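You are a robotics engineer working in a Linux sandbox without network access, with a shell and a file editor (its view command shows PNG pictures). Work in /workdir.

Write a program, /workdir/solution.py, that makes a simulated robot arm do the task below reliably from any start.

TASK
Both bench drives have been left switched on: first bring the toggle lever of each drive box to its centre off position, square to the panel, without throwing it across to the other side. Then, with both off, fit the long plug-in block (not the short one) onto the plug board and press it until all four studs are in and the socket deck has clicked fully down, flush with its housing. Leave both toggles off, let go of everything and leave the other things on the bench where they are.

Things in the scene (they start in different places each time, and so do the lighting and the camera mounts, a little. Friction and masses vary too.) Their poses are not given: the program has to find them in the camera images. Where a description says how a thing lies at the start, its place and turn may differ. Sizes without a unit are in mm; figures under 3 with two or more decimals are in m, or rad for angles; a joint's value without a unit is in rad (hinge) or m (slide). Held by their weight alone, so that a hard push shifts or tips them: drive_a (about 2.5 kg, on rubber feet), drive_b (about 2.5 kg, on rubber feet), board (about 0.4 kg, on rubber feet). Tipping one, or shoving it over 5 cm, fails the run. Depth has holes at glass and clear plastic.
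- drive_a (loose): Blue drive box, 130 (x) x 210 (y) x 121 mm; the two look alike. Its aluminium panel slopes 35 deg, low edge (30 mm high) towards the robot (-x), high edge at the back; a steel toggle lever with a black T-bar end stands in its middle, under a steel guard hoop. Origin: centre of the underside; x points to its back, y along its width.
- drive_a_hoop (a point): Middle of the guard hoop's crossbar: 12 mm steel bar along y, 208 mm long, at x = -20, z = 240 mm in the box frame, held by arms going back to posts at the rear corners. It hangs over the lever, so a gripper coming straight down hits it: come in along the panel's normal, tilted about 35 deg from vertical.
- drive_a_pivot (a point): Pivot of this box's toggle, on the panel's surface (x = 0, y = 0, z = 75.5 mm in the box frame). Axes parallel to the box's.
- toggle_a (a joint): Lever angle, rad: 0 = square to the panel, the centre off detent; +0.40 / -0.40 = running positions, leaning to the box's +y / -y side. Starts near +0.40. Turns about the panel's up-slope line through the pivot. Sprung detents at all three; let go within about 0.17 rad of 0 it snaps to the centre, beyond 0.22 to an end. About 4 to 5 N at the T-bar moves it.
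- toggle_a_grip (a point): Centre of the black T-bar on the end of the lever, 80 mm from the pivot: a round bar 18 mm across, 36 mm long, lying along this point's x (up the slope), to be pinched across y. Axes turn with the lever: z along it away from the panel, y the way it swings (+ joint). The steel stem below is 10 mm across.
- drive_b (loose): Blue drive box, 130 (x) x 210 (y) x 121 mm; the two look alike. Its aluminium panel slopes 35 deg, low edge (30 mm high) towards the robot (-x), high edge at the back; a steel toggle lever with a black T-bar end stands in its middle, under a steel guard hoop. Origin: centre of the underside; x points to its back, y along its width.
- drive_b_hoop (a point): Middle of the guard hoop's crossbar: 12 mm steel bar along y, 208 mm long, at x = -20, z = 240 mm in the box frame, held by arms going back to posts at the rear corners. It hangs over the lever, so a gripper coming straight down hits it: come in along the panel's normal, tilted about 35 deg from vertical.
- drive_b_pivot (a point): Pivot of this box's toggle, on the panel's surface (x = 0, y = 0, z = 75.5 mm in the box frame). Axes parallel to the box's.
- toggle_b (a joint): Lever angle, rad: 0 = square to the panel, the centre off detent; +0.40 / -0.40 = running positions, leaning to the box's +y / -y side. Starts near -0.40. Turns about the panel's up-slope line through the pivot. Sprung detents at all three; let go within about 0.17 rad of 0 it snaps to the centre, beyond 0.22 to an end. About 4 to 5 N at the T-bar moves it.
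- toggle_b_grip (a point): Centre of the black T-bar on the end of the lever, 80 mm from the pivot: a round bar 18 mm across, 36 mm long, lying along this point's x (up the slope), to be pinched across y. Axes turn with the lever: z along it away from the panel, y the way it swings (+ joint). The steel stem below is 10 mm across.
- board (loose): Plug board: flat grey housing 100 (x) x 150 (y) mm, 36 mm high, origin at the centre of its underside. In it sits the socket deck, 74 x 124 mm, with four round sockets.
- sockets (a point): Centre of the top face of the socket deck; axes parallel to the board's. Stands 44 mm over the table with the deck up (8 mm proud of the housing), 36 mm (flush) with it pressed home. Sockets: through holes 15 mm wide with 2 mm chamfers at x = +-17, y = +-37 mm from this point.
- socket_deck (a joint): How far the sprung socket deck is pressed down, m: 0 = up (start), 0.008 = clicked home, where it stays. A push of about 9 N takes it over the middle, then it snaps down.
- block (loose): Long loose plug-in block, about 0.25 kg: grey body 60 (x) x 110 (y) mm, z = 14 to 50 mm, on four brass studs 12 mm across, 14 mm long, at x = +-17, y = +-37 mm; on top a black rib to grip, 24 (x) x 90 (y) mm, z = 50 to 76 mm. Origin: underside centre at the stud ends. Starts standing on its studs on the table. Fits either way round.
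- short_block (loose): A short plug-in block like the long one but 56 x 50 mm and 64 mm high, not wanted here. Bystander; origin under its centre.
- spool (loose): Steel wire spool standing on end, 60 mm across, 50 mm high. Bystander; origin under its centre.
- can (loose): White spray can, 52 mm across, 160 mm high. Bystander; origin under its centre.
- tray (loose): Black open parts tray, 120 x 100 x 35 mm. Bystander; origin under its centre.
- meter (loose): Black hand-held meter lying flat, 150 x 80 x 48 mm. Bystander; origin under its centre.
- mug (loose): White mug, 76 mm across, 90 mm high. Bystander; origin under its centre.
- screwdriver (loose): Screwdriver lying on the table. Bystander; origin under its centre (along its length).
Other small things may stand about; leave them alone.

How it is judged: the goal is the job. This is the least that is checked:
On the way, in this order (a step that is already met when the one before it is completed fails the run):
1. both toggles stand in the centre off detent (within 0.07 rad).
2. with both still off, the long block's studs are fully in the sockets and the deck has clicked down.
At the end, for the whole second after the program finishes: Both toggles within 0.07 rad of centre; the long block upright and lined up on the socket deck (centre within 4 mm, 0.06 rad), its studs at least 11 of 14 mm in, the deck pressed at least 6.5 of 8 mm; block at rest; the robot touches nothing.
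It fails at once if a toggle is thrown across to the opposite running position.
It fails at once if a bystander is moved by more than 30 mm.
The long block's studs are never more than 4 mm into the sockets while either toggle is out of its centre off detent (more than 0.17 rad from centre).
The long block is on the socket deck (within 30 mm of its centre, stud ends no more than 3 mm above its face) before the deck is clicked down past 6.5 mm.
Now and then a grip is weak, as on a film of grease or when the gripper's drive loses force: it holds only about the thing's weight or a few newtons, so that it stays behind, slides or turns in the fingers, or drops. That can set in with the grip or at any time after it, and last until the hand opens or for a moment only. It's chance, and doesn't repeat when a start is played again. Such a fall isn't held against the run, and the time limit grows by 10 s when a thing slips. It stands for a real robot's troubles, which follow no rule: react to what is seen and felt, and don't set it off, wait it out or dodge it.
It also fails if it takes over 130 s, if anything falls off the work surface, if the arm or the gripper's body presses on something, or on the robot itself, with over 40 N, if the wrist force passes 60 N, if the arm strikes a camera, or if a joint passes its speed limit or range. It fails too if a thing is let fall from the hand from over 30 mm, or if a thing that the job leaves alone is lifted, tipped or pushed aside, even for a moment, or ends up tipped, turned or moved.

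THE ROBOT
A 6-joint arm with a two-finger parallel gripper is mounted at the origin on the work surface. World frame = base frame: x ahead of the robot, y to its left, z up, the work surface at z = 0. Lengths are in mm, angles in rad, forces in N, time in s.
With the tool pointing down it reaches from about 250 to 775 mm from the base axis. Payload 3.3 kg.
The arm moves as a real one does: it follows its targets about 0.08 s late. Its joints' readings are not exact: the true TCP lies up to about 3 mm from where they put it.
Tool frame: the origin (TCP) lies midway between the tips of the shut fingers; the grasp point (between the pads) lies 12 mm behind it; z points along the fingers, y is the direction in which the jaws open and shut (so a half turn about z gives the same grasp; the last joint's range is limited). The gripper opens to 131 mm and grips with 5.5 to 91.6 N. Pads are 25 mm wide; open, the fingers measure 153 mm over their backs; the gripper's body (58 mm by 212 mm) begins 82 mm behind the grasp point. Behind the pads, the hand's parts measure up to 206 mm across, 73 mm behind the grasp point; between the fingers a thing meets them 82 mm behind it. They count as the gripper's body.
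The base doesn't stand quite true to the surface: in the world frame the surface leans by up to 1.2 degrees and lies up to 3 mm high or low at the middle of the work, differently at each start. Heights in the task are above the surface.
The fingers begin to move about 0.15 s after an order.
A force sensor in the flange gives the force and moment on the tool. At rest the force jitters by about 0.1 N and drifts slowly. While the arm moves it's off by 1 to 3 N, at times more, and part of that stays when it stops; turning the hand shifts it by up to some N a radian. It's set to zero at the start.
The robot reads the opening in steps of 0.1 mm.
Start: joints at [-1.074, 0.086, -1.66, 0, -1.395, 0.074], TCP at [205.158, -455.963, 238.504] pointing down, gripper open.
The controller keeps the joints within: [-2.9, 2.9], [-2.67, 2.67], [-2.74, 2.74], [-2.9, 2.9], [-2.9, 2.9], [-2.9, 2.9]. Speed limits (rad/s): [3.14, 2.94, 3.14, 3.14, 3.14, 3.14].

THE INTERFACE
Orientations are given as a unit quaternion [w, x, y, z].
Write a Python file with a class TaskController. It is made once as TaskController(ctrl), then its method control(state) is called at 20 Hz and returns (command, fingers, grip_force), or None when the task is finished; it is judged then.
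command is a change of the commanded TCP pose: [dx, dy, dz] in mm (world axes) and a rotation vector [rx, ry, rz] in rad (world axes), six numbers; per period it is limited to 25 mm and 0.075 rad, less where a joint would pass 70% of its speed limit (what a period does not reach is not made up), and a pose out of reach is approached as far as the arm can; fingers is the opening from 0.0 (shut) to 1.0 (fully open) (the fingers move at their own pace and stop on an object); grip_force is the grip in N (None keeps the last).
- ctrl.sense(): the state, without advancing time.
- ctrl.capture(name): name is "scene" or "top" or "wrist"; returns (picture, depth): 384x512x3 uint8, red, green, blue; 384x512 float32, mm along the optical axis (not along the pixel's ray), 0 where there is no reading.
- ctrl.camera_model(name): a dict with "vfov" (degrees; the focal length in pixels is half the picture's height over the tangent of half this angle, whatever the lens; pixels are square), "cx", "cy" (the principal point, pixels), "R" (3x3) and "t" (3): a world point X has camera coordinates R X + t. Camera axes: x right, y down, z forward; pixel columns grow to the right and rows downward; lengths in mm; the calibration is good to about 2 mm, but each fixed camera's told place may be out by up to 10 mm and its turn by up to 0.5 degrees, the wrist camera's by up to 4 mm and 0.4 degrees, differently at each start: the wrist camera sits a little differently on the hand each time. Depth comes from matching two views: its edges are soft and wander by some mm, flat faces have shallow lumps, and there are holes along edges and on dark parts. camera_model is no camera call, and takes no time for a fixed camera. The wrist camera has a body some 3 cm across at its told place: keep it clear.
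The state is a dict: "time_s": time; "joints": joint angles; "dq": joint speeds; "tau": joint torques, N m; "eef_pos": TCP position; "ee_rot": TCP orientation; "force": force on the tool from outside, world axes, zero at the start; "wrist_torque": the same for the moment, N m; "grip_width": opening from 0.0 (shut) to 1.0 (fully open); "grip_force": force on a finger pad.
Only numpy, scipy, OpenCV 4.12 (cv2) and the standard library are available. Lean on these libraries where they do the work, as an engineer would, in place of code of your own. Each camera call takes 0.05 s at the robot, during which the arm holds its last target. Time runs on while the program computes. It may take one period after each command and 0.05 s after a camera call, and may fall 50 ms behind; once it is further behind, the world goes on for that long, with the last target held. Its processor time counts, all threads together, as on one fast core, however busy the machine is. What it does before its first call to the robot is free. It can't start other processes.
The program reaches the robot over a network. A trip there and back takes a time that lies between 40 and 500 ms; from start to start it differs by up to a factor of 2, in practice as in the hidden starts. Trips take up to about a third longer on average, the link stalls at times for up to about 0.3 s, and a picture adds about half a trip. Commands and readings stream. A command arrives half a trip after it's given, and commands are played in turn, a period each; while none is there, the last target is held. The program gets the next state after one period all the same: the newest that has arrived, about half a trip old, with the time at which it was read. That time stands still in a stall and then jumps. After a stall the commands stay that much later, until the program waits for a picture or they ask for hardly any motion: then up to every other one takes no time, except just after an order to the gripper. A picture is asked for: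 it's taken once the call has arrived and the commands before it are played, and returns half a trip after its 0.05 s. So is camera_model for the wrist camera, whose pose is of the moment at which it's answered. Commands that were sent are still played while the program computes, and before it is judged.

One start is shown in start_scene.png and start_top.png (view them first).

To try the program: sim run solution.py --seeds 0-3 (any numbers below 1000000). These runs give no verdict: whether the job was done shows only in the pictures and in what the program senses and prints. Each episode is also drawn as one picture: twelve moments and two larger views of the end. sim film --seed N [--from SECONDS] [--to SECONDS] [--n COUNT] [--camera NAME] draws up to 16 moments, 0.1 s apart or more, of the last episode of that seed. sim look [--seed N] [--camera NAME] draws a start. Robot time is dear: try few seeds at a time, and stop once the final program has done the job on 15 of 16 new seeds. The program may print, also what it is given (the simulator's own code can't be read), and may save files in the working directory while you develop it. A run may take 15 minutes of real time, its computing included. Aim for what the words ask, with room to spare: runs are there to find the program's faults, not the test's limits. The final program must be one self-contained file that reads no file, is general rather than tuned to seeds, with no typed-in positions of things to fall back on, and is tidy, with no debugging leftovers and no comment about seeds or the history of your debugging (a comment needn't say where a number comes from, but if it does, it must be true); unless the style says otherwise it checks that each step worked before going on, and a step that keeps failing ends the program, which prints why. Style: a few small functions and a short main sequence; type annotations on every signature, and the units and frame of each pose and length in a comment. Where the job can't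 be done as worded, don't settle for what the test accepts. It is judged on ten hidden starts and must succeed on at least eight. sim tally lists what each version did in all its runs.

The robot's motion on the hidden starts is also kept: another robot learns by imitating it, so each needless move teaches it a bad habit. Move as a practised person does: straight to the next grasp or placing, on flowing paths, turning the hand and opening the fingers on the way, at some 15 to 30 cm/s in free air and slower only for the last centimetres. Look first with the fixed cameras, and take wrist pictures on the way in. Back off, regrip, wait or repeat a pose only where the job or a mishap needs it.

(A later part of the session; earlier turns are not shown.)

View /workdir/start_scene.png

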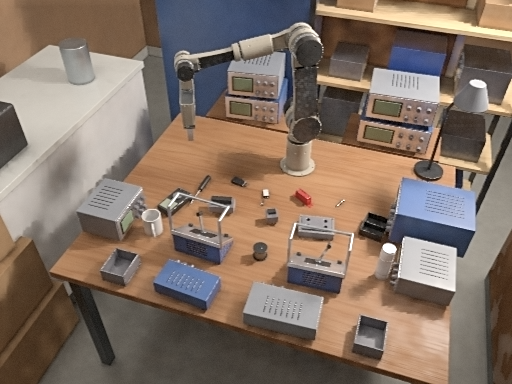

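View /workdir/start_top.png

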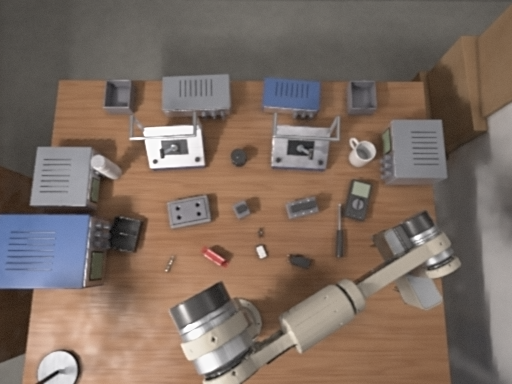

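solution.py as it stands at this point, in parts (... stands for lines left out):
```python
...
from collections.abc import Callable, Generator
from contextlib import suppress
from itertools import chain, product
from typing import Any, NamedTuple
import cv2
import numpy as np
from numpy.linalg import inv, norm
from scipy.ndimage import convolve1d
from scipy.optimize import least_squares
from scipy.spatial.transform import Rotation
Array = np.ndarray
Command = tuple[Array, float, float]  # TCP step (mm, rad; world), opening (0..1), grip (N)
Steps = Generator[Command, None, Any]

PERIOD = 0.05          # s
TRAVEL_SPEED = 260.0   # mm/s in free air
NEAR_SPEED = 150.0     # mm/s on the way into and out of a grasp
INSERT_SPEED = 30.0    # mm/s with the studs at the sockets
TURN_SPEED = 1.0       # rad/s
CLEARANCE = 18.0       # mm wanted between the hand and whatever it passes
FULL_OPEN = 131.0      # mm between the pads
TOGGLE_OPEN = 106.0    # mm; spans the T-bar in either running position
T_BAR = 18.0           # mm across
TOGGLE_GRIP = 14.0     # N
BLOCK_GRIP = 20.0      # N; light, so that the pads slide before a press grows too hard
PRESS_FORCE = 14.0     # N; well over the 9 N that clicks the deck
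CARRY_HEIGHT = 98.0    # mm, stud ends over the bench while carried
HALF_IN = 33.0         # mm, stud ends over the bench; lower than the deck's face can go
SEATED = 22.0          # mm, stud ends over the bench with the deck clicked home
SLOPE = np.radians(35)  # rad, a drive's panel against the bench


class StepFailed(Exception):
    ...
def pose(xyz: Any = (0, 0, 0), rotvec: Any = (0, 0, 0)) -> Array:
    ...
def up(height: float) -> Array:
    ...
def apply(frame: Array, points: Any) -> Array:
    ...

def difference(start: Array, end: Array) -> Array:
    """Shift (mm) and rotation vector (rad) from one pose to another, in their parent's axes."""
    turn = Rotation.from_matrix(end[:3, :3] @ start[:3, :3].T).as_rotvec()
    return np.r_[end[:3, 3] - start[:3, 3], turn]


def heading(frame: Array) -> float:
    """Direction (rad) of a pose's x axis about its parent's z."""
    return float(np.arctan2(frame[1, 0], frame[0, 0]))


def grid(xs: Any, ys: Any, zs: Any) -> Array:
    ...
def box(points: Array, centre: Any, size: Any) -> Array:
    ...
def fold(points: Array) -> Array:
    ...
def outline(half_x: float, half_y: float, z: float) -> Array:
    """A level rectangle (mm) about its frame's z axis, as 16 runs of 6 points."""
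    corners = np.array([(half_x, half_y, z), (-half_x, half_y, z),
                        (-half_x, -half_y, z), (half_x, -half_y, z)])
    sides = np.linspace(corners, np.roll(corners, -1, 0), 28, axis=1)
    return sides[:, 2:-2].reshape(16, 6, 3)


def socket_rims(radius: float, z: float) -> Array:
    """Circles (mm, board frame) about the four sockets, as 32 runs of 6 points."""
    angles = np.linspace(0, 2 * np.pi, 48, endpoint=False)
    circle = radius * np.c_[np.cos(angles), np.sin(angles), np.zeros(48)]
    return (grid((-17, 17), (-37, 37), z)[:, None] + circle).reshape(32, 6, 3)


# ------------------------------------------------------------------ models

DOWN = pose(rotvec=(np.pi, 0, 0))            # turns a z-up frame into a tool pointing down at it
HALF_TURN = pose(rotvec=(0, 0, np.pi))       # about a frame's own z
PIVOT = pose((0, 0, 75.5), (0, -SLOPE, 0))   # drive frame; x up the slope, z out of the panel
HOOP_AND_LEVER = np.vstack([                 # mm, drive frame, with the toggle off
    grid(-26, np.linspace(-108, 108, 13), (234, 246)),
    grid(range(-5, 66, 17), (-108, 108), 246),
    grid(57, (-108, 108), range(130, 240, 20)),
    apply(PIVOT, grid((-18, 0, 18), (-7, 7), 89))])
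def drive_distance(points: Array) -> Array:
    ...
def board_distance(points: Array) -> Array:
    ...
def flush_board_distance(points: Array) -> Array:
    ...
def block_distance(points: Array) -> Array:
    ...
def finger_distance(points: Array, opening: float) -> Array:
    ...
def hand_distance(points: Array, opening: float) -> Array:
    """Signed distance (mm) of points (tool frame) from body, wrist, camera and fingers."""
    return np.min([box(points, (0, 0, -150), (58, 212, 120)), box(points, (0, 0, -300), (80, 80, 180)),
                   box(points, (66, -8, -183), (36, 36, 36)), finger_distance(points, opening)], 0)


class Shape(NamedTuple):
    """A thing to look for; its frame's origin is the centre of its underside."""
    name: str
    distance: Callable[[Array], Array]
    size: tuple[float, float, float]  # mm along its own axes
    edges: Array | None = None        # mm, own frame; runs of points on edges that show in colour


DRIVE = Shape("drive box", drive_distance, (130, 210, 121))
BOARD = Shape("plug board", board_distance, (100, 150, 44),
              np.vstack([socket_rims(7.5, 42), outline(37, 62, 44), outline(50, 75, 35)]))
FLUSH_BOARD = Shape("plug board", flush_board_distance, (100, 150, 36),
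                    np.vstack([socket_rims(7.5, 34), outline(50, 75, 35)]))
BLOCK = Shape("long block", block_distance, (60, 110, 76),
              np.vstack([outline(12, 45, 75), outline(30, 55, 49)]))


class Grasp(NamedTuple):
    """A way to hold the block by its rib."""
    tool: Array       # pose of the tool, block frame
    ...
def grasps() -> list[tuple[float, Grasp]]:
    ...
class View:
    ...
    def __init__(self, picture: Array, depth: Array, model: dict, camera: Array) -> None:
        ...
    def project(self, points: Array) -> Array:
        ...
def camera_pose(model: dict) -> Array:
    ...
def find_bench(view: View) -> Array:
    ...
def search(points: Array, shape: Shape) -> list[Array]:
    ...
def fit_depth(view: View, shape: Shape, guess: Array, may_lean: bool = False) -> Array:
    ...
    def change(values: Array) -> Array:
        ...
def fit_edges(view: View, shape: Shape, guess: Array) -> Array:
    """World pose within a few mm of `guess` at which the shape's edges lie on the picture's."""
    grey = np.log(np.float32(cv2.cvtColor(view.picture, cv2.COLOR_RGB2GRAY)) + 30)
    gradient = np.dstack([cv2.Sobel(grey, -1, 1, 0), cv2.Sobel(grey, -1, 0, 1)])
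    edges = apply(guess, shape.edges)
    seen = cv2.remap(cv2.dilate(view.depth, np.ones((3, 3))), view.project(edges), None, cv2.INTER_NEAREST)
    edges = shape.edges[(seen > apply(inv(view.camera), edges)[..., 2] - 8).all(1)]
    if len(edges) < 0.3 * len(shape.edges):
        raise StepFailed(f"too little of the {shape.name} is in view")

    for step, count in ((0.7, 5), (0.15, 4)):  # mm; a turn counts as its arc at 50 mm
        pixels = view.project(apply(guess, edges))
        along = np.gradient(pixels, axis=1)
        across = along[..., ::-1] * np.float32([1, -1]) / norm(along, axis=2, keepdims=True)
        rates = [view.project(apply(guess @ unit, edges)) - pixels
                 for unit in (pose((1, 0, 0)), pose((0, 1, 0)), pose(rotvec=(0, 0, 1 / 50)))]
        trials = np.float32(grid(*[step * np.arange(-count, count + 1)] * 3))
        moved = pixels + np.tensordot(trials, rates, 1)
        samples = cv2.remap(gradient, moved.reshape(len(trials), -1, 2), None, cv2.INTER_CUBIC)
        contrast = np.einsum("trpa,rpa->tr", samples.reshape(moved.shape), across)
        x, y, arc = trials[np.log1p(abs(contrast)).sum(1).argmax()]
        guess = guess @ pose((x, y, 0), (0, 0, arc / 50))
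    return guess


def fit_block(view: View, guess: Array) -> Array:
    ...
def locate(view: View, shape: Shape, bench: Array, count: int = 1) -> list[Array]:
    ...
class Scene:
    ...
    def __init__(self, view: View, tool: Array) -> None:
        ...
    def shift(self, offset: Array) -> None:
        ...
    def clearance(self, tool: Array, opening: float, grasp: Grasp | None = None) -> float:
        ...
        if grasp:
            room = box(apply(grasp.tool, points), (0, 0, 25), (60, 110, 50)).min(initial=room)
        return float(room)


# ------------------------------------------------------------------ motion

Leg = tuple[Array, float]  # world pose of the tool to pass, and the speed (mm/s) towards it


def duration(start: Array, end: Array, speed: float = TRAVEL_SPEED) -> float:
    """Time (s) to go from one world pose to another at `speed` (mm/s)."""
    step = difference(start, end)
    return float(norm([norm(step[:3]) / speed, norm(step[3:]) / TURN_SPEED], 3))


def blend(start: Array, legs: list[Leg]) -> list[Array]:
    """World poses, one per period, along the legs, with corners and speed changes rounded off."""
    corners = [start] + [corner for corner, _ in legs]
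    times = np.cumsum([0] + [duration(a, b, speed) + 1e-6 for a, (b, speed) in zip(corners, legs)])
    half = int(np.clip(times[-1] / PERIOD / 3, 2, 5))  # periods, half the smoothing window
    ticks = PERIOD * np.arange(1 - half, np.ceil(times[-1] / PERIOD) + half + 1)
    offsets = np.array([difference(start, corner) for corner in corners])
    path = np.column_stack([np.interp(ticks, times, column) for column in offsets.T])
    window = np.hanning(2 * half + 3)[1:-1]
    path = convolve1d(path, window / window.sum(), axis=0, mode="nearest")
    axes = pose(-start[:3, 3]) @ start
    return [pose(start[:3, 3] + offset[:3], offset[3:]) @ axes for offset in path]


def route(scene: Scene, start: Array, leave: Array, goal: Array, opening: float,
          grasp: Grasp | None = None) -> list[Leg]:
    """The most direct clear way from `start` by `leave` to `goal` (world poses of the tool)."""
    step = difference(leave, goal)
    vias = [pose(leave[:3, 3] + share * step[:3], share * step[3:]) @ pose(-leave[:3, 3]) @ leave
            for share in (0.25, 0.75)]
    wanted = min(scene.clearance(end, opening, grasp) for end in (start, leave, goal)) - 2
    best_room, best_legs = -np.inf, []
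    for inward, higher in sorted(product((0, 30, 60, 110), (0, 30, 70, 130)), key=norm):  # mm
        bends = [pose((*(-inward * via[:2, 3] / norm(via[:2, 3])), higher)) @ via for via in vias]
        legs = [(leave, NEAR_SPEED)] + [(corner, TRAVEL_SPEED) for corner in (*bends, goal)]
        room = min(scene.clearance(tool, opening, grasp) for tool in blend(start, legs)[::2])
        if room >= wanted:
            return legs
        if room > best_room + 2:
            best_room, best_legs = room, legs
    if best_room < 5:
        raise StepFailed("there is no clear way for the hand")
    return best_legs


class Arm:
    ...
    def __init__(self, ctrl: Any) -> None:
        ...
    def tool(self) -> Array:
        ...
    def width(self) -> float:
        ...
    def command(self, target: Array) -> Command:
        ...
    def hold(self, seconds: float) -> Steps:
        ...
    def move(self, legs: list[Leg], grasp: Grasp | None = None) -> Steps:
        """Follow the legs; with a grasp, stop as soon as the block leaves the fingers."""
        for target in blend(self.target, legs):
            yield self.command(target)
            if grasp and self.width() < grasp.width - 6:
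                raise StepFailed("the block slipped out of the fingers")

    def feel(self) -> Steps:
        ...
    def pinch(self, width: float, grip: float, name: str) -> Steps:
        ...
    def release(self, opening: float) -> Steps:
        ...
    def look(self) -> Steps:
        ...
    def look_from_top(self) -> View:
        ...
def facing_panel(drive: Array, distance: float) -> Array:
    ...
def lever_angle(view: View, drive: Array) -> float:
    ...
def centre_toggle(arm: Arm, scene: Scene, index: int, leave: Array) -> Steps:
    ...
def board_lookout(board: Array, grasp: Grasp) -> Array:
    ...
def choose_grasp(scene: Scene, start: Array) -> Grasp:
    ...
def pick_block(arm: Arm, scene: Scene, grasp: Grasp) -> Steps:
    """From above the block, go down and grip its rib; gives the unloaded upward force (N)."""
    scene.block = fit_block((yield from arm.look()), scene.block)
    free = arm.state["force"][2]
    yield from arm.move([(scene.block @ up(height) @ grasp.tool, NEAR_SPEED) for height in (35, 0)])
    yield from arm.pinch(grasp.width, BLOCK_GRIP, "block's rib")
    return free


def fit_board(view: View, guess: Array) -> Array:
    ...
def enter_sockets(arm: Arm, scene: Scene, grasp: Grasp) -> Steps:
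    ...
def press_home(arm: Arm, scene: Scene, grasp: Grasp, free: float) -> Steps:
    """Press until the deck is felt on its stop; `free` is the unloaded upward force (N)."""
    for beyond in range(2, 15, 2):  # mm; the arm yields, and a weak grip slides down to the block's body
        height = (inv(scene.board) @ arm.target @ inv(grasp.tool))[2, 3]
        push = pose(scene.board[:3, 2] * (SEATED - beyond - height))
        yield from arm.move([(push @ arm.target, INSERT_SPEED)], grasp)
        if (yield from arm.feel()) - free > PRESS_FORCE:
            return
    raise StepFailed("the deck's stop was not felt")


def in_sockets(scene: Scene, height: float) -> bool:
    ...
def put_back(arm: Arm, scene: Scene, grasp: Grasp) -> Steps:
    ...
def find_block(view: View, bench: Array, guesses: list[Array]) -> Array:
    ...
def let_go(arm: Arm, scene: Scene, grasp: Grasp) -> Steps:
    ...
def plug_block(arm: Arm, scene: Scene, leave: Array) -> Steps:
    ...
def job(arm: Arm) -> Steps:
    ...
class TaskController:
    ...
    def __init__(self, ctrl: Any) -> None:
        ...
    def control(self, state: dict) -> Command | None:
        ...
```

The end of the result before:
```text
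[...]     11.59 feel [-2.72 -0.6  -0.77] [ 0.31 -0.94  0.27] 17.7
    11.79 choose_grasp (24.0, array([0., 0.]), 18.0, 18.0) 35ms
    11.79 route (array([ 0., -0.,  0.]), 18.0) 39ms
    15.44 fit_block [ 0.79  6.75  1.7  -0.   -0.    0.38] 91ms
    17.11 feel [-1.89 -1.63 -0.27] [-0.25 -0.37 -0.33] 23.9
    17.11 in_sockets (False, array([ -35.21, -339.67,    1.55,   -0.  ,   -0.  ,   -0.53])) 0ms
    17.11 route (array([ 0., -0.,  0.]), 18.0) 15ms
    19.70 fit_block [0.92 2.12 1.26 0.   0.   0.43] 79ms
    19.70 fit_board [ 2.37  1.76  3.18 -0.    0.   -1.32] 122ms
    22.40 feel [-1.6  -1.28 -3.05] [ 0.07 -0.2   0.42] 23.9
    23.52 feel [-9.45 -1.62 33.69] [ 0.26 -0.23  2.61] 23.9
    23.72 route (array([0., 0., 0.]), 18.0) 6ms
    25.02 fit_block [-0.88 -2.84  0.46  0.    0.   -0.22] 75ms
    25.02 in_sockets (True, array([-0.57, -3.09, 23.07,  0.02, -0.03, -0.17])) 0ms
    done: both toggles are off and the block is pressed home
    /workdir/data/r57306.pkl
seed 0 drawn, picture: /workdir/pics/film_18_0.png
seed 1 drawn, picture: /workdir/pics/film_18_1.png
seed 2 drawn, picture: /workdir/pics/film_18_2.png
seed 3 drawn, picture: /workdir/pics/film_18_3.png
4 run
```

```bash
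cd /workdir; cat > t8.py <<'E'
from solution import *
import pickle,sys
def mk(t):
    v=View.__new__(View); v.picture,v.depth,v.lens,v.camera,v.points=t; v.points=v.points.astype(float); return v
def draw(v,sh,T,w,h,s=4):
    c=v.project(apply(T,[0,0,50])); o=(c-[w/2,h/2])
    M=np.array([[s,0,-s*o[0]],[0,s,-s*o[1]]]); a=cv2.warpAffine(v.picture[...,::-1].copy(),M,(w*s,h*s),flags=cv2.INTER_CUBIC)
    for p in v.project(apply(T,sh.edges)).reshape(-1,2): cv2.circle(a,tuple(np.rint((p-o)*s).astype(int)),1,(0,255,0),-1)
    return a
if __name__=='__main__':
  rows=[]
  for f in sys.argv[1:]:
    L=pickle.load(open(f'data/r{f}.pkl','rb')); o=[]
    for n,a,r in L['calls']:
        if n=='fit_block': v=mk(a[0]); o.append(draw(v,BLOCK,fit_block(v,a[1]),110,140))
        if n=='fit_board': v=mk(a[0]); o.append(draw(v,BOARD,fit_board(v,a[1]),120,140))
    rows.append(np.hstack(o[:4]))
  cv2.imwrite('a.png',np.vstack(rows))
E
python3 t8.py 32646 57306 23057
```

View /workdir/a.png

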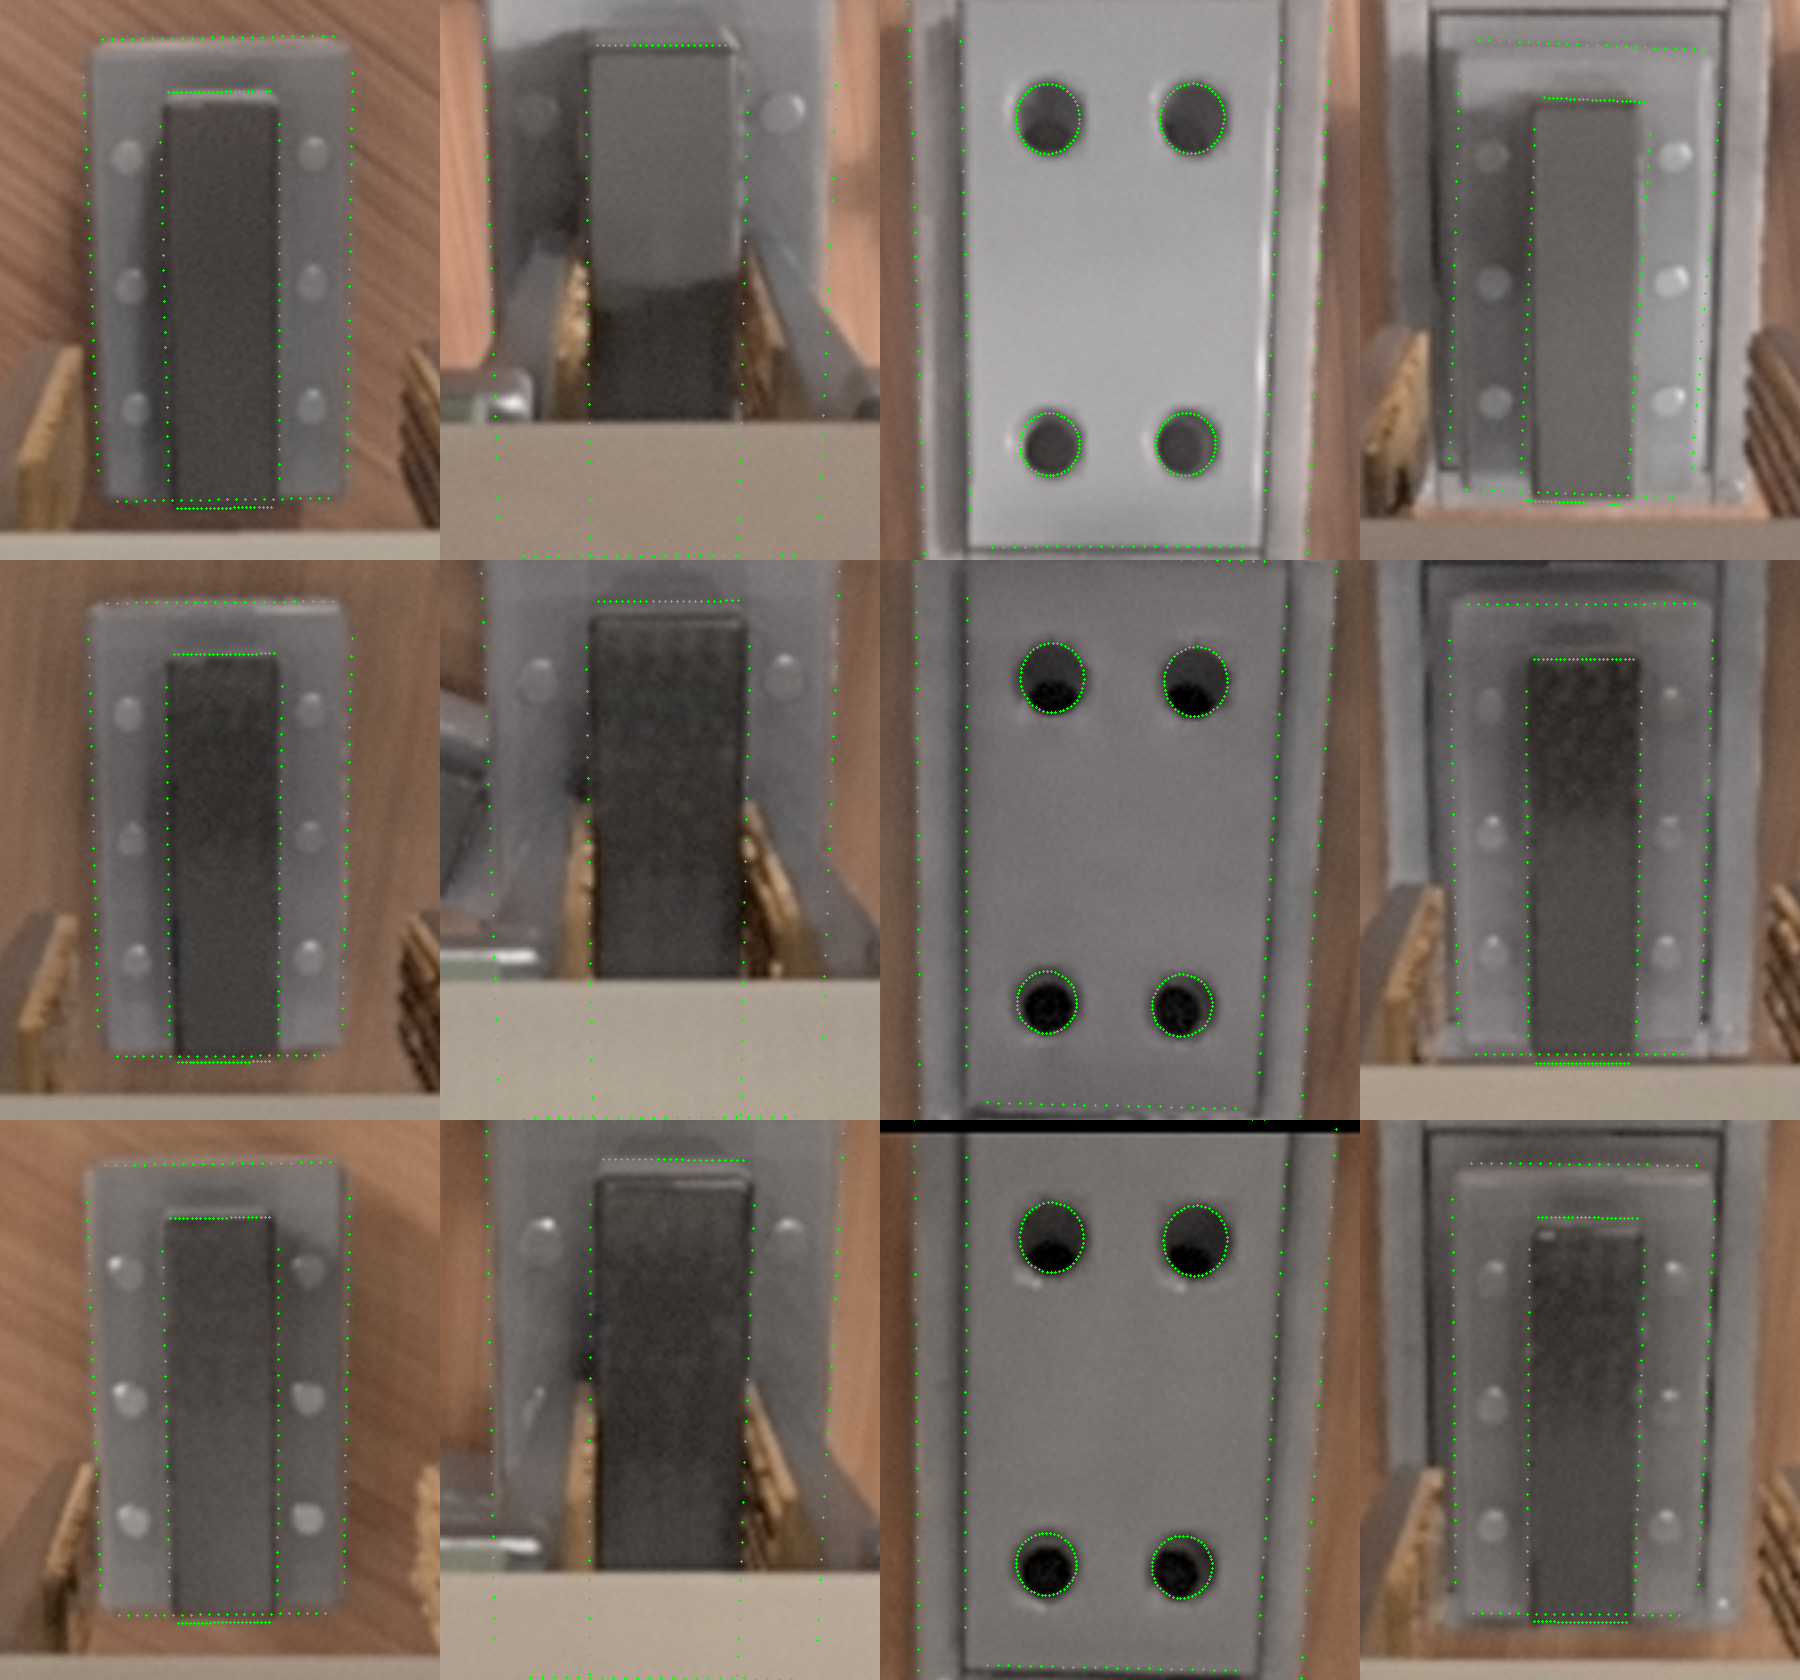

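```bash
cd /workdir; python3 - <<'E'
s=open('solution.py').read()
a=s.index("def socket_rims"); b=s.index("# ------------------------------------------------------------------ models")
s=s[:a]+'''def ends(half_x: float, half_y: float, z: float) -> Array:
    """Only those runs of an outline (mm) that lie along x."""
    return outline(half_x, half_y, z)[np.r_[0:4, 8:12]]


def circles(centres: Array, radius: float) -> Array:
    """Level circles (mm) about the centres, each as 8 runs of 6 points."""
    angles = np.linspace(0, 2 * np.pi, 48, endpoint=False)
    circle = radius * np.c_[np.cos(angles), np.sin(angles), np.zeros(48)]
    return (centres[:, None] + circle).reshape(-1, 6, 3)


'''+s[b:]
s=s.replace("socket_rims(7.5, 42)","circles(grid(*SOCKETS, 42), 7.5)").replace("socket_rims(7.5, 34)","circles(grid(*SOCKETS, 34), 7.5)")
s=s.replace('DRIVE = Shape(','SOCKETS = (-17, 17), (-37, 37)         # mm, x and y in the board frame\nSCREW_HEADS = (-21, 21), (-30, 0, 30)  # mm, x and y in the block frame\nDRIVE = Shape(')
s=s.replace("np.vstack([outline(12, 45, 75), outline(30, 55, 49)]))","np.vstack([circles(grid(*SCREW_HEADS, 51), 3.8), outline(11.5, 44.5, 75),\n                         outline(29.5, 54.5, 49), ends(12, 45, 50), ends(30, 55, 15)]))")
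s=s.replace("for beyond in range(2, 15, 2):","for beyond in np.arange(0.8, 14, 1.5):").replace("PRESS_FORCE = 14.0     # N; well over","PRESS_FORCE = 13.0     # N; well over")
s=s.replace('''    scene.block = fit_block((yield from arm.look()), scene.block)
    free =''','''    block = fit_block((yield from arm.look()), scene.block)
    scene.shift((block - scene.block)[:3, 3])
    scene.block = block
    free =''')
s=s.replace('''def heading(''','''def advance(start: Array, step: Array) -> Array:
    """The pose reached from `start` by a shift (mm) and a rotation vector (rad) in its parent's axes."""
    return pose(start[:3, 3] + step[:3], step[3:]) @ pose(-start[:3, 3]) @ start


def heading(''')
s=s.replace('''    axes = pose(-start[:3, 3]) @ start
    return [pose(start[:3, 3] + offset[:3], offset[3:]) @ axes for offset in path]
''','''    return [advance(start, offset) for offset in path]


def joint_step(joints: Array, target: Array) -> Array:
    """Change of the joint angles (rad) that brings the tool to a nearby world pose."""
    frame, axes, origins = np.eye(4), [], []
    for (offset, axis), angle in zip(LINKS, joints):
        frame = frame @ pose(offset, np.multiply(axis, angle))
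        axes.append(frame[:3, :3] @ axis)
        origins.append(frame[:3, 3])
    jacobian = np.c_[np.cross(axes, frame[:3, 3] - origins), axes].T
    return np.linalg.solve(jacobian, difference(frame @ HALF_TURN, target))


def pace(path: list[Array], joints: Array) -> list[Array]:
    """The path (world poses) after its first pose, slowed where a joint would run too fast.

    `joints` (rad) are the angles at or near the first pose.
    """
    for _ in range(2):
        joints = joints + joint_step(joints, path[0])
    times = [0.0]  # periods
    for target in path[1:]:
        step = joint_step(joints, target)
        joints = joints + step
        times.append(times[-1] + np.clip(abs(step).max() / (JOINT_SPEED * PERIOD), 1, 5))
    places = np.interp(np.arange(1, times[-1]), times, range(len(path)))
    return [advance(path[int(p)], p % 1 * difference(path[int(p)], path[int(p) + 1])) for p in places] + path[-1:]
''')
s=s.replace('''    step = difference(leave, goal)
    vias = [pose(leave[:3, 3] + share * step[:3], share * step[3:]) @ pose(-leave[:3, 3]) @ leave
            for share in (0.25, 0.75)]
''','''    vias = [advance(leave, share * difference(leave, goal)) for share in (0.25, 0.75)]
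''')
s=s.replace("for target in blend(self.target, legs):",'for target in pace([self.target, *blend(self.target, legs)], self.state["joints"]):')
s=s.replace("TURN_SPEED = 1.0       # rad/s","TURN_SPEED = 1.0       # rad/s\nJOINT_SPEED = 1.8      # rad/s; under the speed at which the controller cuts steps short")
s=s.replace('''towards it

''','''towards it

# Each joint's offset (mm) and axis in the frame of the joint before; the last frame lies at the TCP.
LINKS = (((0, 0, 279), (0, 0, 1)), ((0, 0, 0), (0, 1, 0)), ((0, 13.5, 391.8), (0, -1, 0)),
         ((0, 0, 472.2), (0, 0, 1)), ((0, -50.4, 0), (0, -1, 0)), ((0, 0, 348.3), (0, 0, 1)))

''',1)
open('solution.py','w').write(s)
E
python3 t8.py 32646 57306 23057
```

View /workdir/a.png

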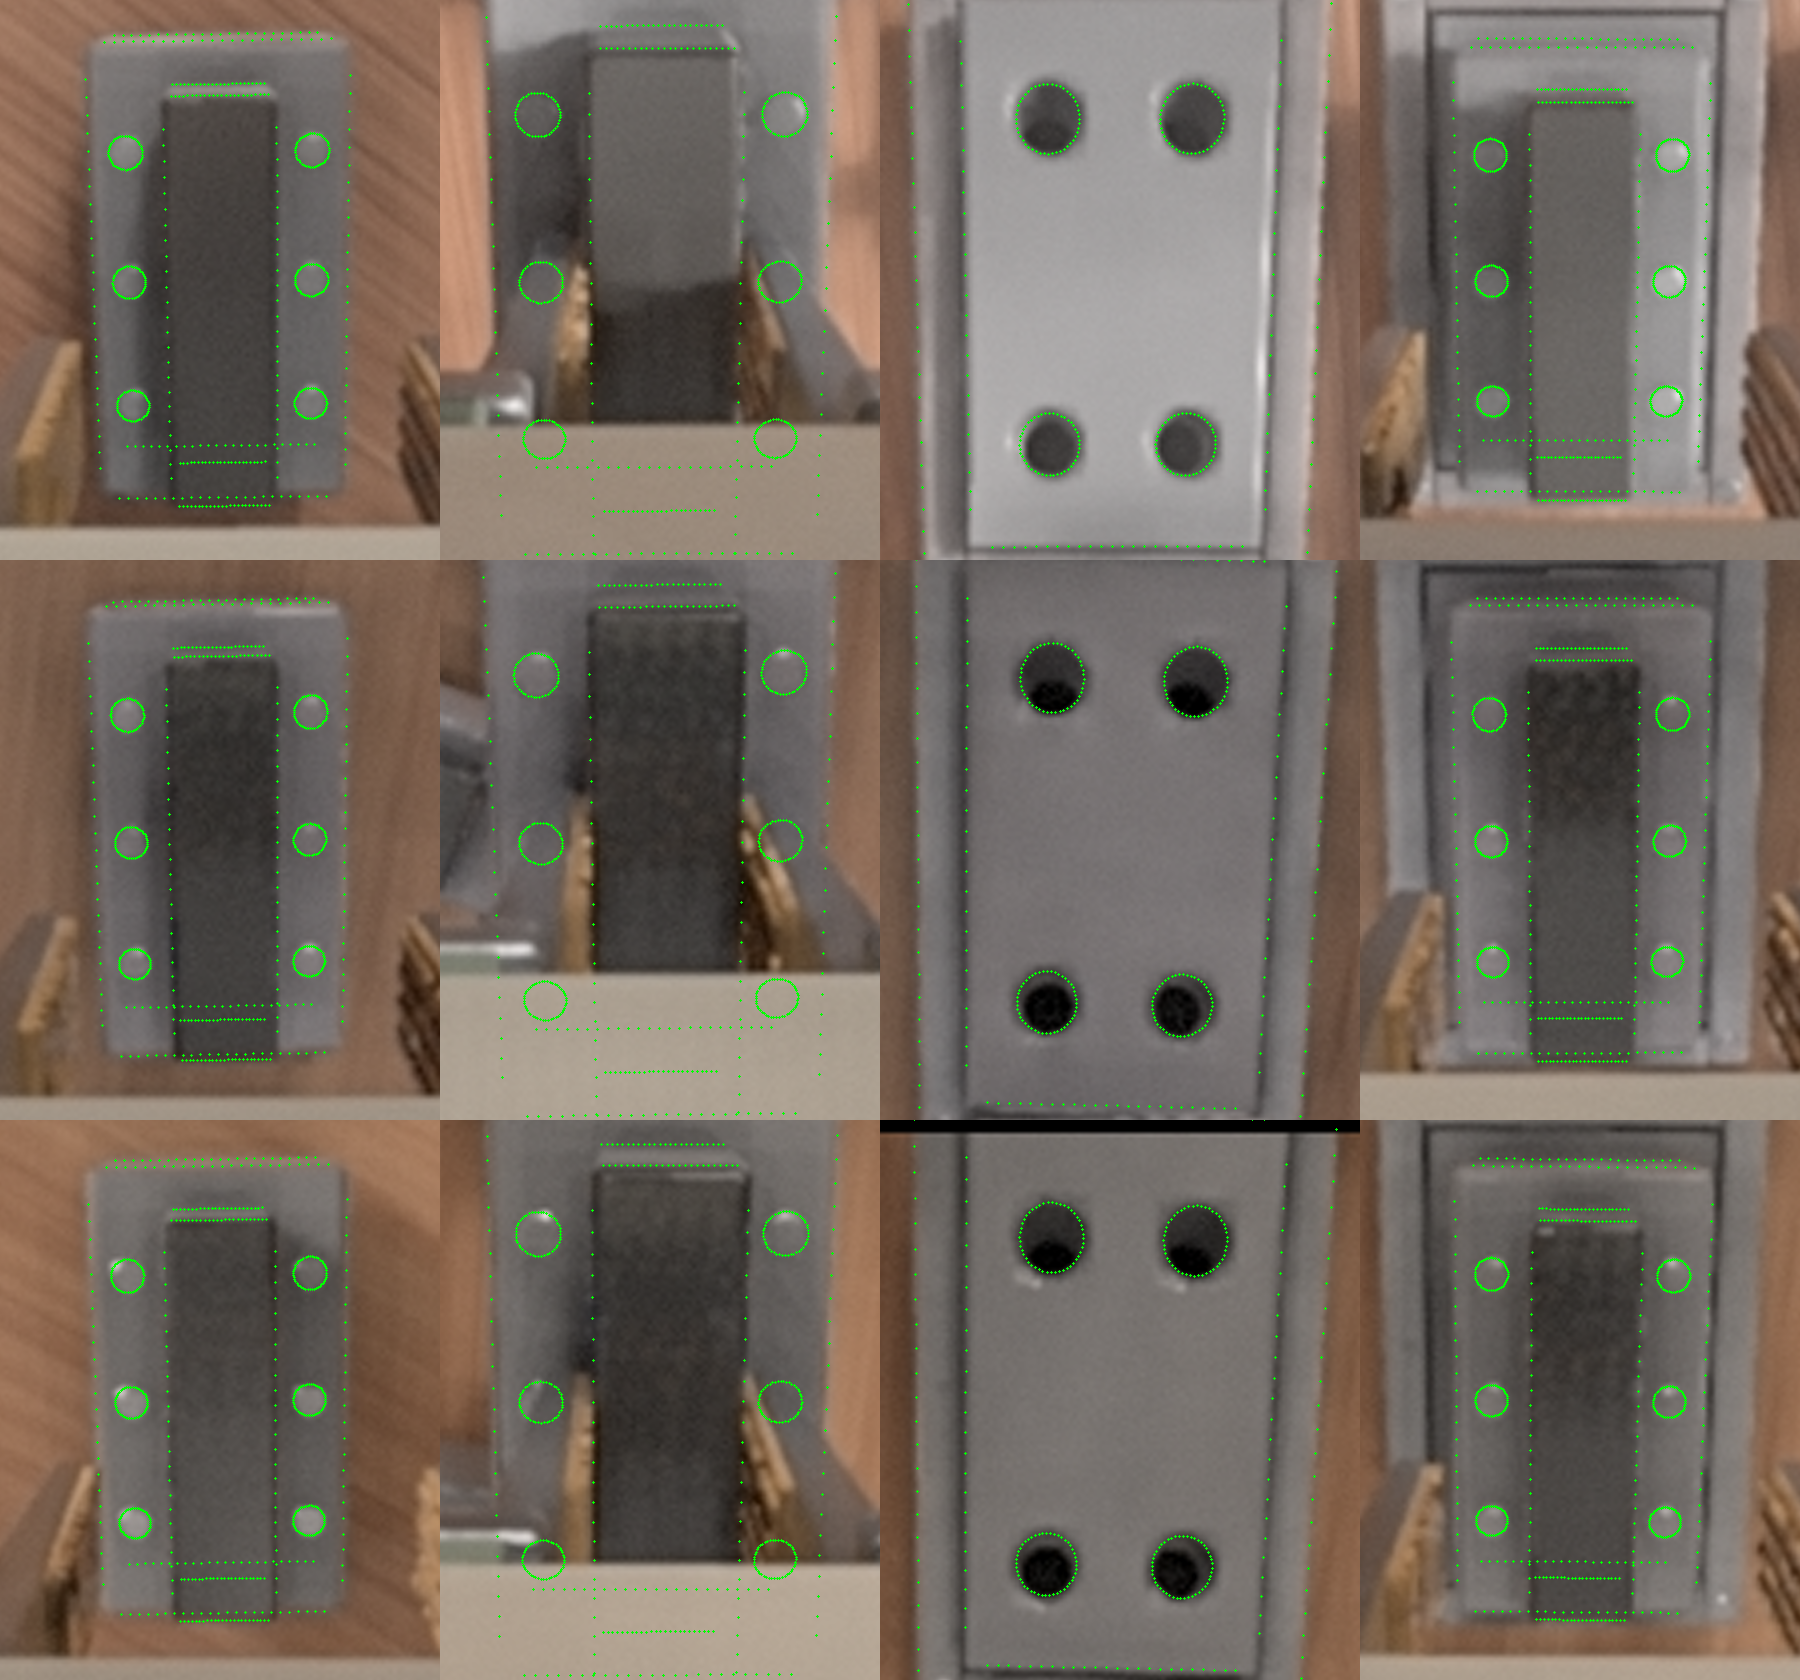

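```bash
cd /workdir; sed -i 's/outline(11.5, 44.5, 75)/outline(11.5, 44, 75)/; s/ends(12, 45, 50)/ends(12, 44.5, 50)/; s/ends(30, 55, 15)/ends(30, 54.5, 15)/; s/< 0.3 \* len(shape.edges)/< 0.2 * len(shape.edges)/' solution.py; cat solution.py devtail.py > dev.py; sim run dev.py --seeds 4-9 | grep -v "route (array(\[ *-\?0\., *-\?0\., *-\?0\.\])\|(False"
```

```text
seed 4: ran (25.92 s, 0.26 s of it while the program computed)
  peaks (forces smoothed over 0.04 s; joint_speed as a share of its limit): {'wrist_N': 30.75, 'joint_speed': 0.33}
  printed:
    3.68 lever_angle 0.434 3ms
    5.63 feel [0.49 2.12 1.42] [0.49 0.76 0.04] 17.6
    9.27 lever_angle -0.34 4ms
    11.22 feel [-0.92  2.02  0.92] [ 0.45 -0.74  0.36] 17.6
    11.42 choose_grasp (90.0, array([0., 0.]), 18.0, 18.0) 37ms
    13.89 fit_block [-1.58  3.16  0.15 -0.   -0.    0.36] 95ms
    15.49 feel [ 1.74 -0.85  2.21] [-0.36 -0.37 -0.6 ] 89.8
    19.32 fit_block [ 0.51 -0.68  1.34 -0.    0.    0.17] 103ms
    19.32 fit_board [ 3.69  4.02  2.97  0.   -0.   -1.29] 118ms
    21.87 feel [ 2.25 -0.41 -1.52] [ 0.08 -0.24  0.41] 89.8
    22.92 feel [-0.64  1.55 30.78] [ 0.14 -0.12  1.7 ] 89.8
    24.39 fit_block [-0.67  0.72  0.3   0.   -0.    0.33] 131ms
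    24.39 in_sockets (True, array([-0.5 ,  0.61, 23.2 , -0.01, -0.04,  0.33])) 0ms
    done: both toggles are off and the block is pressed home
    /workdir/data/r84618.pkl
seed 5: ran (26.49 s, 0.32 s of it while the program computed)
  peaks (forces smoothed over 0.04 s; joint_speed as a share of its limit): {'wrist_N': 30.64, 'joint_speed': 0.57}
  printed:
    3.69 lever_angle 0.446 3ms
    5.60 feel [-2.6   1.39 -3.88] [0.41 0.77 0.06] 17.6
    9.31 lever_angle -0.408 4ms
    11.22 feel [-1.1  -0.94 -7.63] [-0.01 -0.82 -0.62] 17.6
    11.43 choose_grasp (24.0, array([0., 0.]), 17.0, 18.0) 23ms
    15.53 fit_block [ 3.28  7.13  2.24  0.    0.   -0.87] 139ms
    17.16 feel [ 0.24 -4.36  0.03] [-0.17 -0.39 -0.35] 23.9
    19.92 fit_block [2.19 1.16 1.41 0.   0.   0.08] 75ms
    19.92 fit_board [-1.13 -4.17  1.49 -0.    0.   -0.49] 83ms
    22.56 feel [-0.91 -5.42 -1.54] [-0.09 -0.61  0.35] 23.9
    23.57 feel [-5.99 -8.98 30.05] [-0.   -0.51  1.43] 23.9
    24.98 fit_block [-0.69  0.13 -0.02  0.   -0.    0.12] 127ms
    24.98 in_sockets (True, array([-0.81, -0.34, 22.62,  0.01,  0.02,  0.14])) 0ms
    done: both toggles are off and the block is pressed home
    /workdir/data/r20275.pkl
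seed 6: ran (26.53 s, 0.29 s of it while the program computed)
  peaks (forces smoothed over 0.04 s; joint_speed as a share of its limit): {'wrist_N': 22.15, 'joint_speed': 0.57}
  printed:
    3.97 lever_angle -0.324 3ms
    5.97 feel [-5.55  1.61  1.  ] [ 1.4  -1.16  0.95] 17.7
    6.17 route (array([-28.77,   8.51,   0.  ]), 18.0) 59ms
    9.51 lever_angle 0.386 0ms
    11.47 feel [-4.3  -0.86  1.46] [1.15 0.99 1.04] 17.7
    11.67 choose_grasp (24.0, array([0., 0.]), 18.0, 18.0) 39ms
    14.65 fit_block [ 4.24  6.61  5.44 -0.    0.    0.9 ] 115ms
    16.11 feel [-3.78 -2.78 -1.5 ] [-0.18 -0.27 -0.39] 23.9
    19.73 fit_block [ 1.71 -0.13  1.24  0.   -0.    0.11] 91ms
    19.73 fit_board [-0.78  3.91  0.29  0.   -0.   -1.68] 63ms
    22.45 feel [-3.29 -4.7  -1.23] [ 0.11 -0.21  0.43] 23.9
    23.52 feel [-8.21 -6.78 22.04] [-0.38  0.03  0.76] 23.9
    25.00 fit_block [-0.33  0.29  0.24  0.    0.   -0.04] 131ms
    25.00 in_sockets (True, array([-0.79,  0.46, 22.19,  0.09,  0.08, -0.03])) 4ms
    done: both toggles are off and the block is pressed home
    /workdir/data/r83740.pkl
seed 7: ran (29.41 s, 0.27 s of it while the program computed)
  peaks (forces smoothed over 0.04 s; joint_speed as a share of its limit): {'wrist_N': 29.68, 'joint_speed': 0.25}
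  printed:
    4.69 lever_angle 0.428 0ms
    6.79 feel [-1.69  3.37 -3.01] [ 0.23  0.97 -0.2 ] 17.6
    10.68 lever_angle -0.421 3ms
    12.78 feel [-3.   -1.43  0.12] [ 0.39 -1.03  0.06] 17.6
    12.98 choose_grasp (24.0, array([0., 0.]), 18.0, 18.0) 34ms
    16.48 fit_block [ 3.41  2.88  6.67 -0.   -0.   -1.72] 113ms
    18.07 feel [-0.81  0.85 -1.64] [-0.22 -0.48 -0.48] 23.9
    22.07 fit_block [-0.32 -1.77  0.99  0.    0.    0.6 ] 91ms
    22.07 fit_board [ 0.48  1.21 -0.82 -0.    0.    0.06] 95ms
    24.93 feel [-2.96 -1.29 -1.33] [ 0.21 -0.41  0.44] 23.9
    26.12 feel [-3.5 -7.4 28.9] [ 0.44 -0.47  1.61] 23.9
    27.81 fit_block [ 1.08  0.75  0.47  0.    0.   -0.54] 143ms
    27.81 in_sockets (True, array([ 0.57,  1.17, 23.28, -0.02,  0.04, -0.54])) 4ms
    done: both toggles are off and the block is pressed home
    /workdir/data/r94374.pkl
seed 8: ran (30.81 s, 0.41 s of it while the program computed)
  peaks (forces smoothed over 0.04 s; joint_speed as a share of its limit): {'wrist_N': 22.36, 'joint_speed': 0.31}
  printed:
    4.06 lever_angle -0.386 3ms
    6.33 feel [2.94 0.59 3.95] [ 0.5  -0.84 -0.15] 17.6
    10.64 lever_angle 0.439 7ms
    12.77 feel [1.64 2.23 2.32] [0.53 0.52 0.57] 17.6
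    12.97 choose_grasp (24.0, array([0., 0.]), 18.0, 18.0) 40ms
    17.48 fit_block [11.53  8.42  3.47  0.   -0.   -0.23] 167ms
    19.25 feel [ 1.3  -0.36  1.5 ] [-0.34  0.09 -0.48] 23.9
    23.61 fit_block [ 0.38 -0.94  0.8  -0.    0.   -0.34] 106ms
    23.61 fit_board [-3.59  3.74  1.38 -0.    0.   -0.29] 110ms
    26.41 feel [ 1.73  3.15 -1.84] [-0.36 -0.44  0.28] 23.9
    27.57 feel [-1.32 -1.81 20.33] [-0.26 -0.53  1.35] 23.9
    29.23 fit_block [ 0.82  0.16  0.15 -0.    0.   -0.01] 135ms
    29.23 in_sockets (True, array([ 1.09,  0.71, 22.7 , -0.01, -0.05, -0.03])) 0ms
    done: both toggles are off and the block is pressed home
    /workdir/data/r39022.pkl
seed 9: ran (27.82 s, 0.23 s of it while the program computed)
  peaks (forces smoothed over 0.04 s; joint_speed as a share of its limit): {'wrist_N': 19.88, 'joint_speed': 0.51}
  printed:
    4.46 lever_angle 0.424 3ms
    6.47 feel [-3.49  5.33 -5.7 ] [ 0.27  0.69 -0.61] 17.6
    10.55 lever_angle -0.338 3ms
    12.61 feel [-6.05  5.01 -2.1 ] [-0.11 -0.45 -0.74] 17.6
    12.81 choose_grasp (24.0, array([0., 0.]), 18.0, 18.0) 38ms
    15.35 fit_block [ 4.62 -2.99  5.16 -0.   -0.   -4.6 ] 171ms
    16.91 feel [-0.02  0.52  0.72] [ 0.28 -0.47 -0.3 ] 23.9
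    16.91 route (array([ 0.,  0., 30.]), 18.0) 52ms
    20.64 fit_block [-1.34  1.3   1.24 -0.    0.   -1.83] 119ms
    20.64 fit_board [-3.5   5.28 -0.21 -0.    0.   -0.05] 104ms
    23.43 feel [ 6.28  4.63 -0.54] [ 1.25 -0.45  0.71] 23.9
    24.60 feel [ 3.69  8.24 17.55] [ 0.97 -0.    1.66] 23.9
    26.24 fit_block [-1.57  2.    0.04 -0.    0.    0.59] 95ms
    26.24 in_sockets (True, array([-0.55,  1.7 , 22.9 , -0.07, -0.1 ,  0.61])) 0ms
    done: both toggles are off and the block is pressed home
    /workdir/data/r38643.pkl
seed 4 drawn, picture: /workdir/pics/film_24_4.png
seed 5 drawn, picture: /workdir/pics/film_24_5.png
seed 6 drawn, picture: /workdir/pics/film_24_6.png
seed 7 drawn, picture: /workdir/pics/film_24_7.png
seed 8 drawn, picture: /workdir/pics/film_24_8.png
seed 9 drawn, picture: /workdir/pics/film_24_9.png
6 run
```

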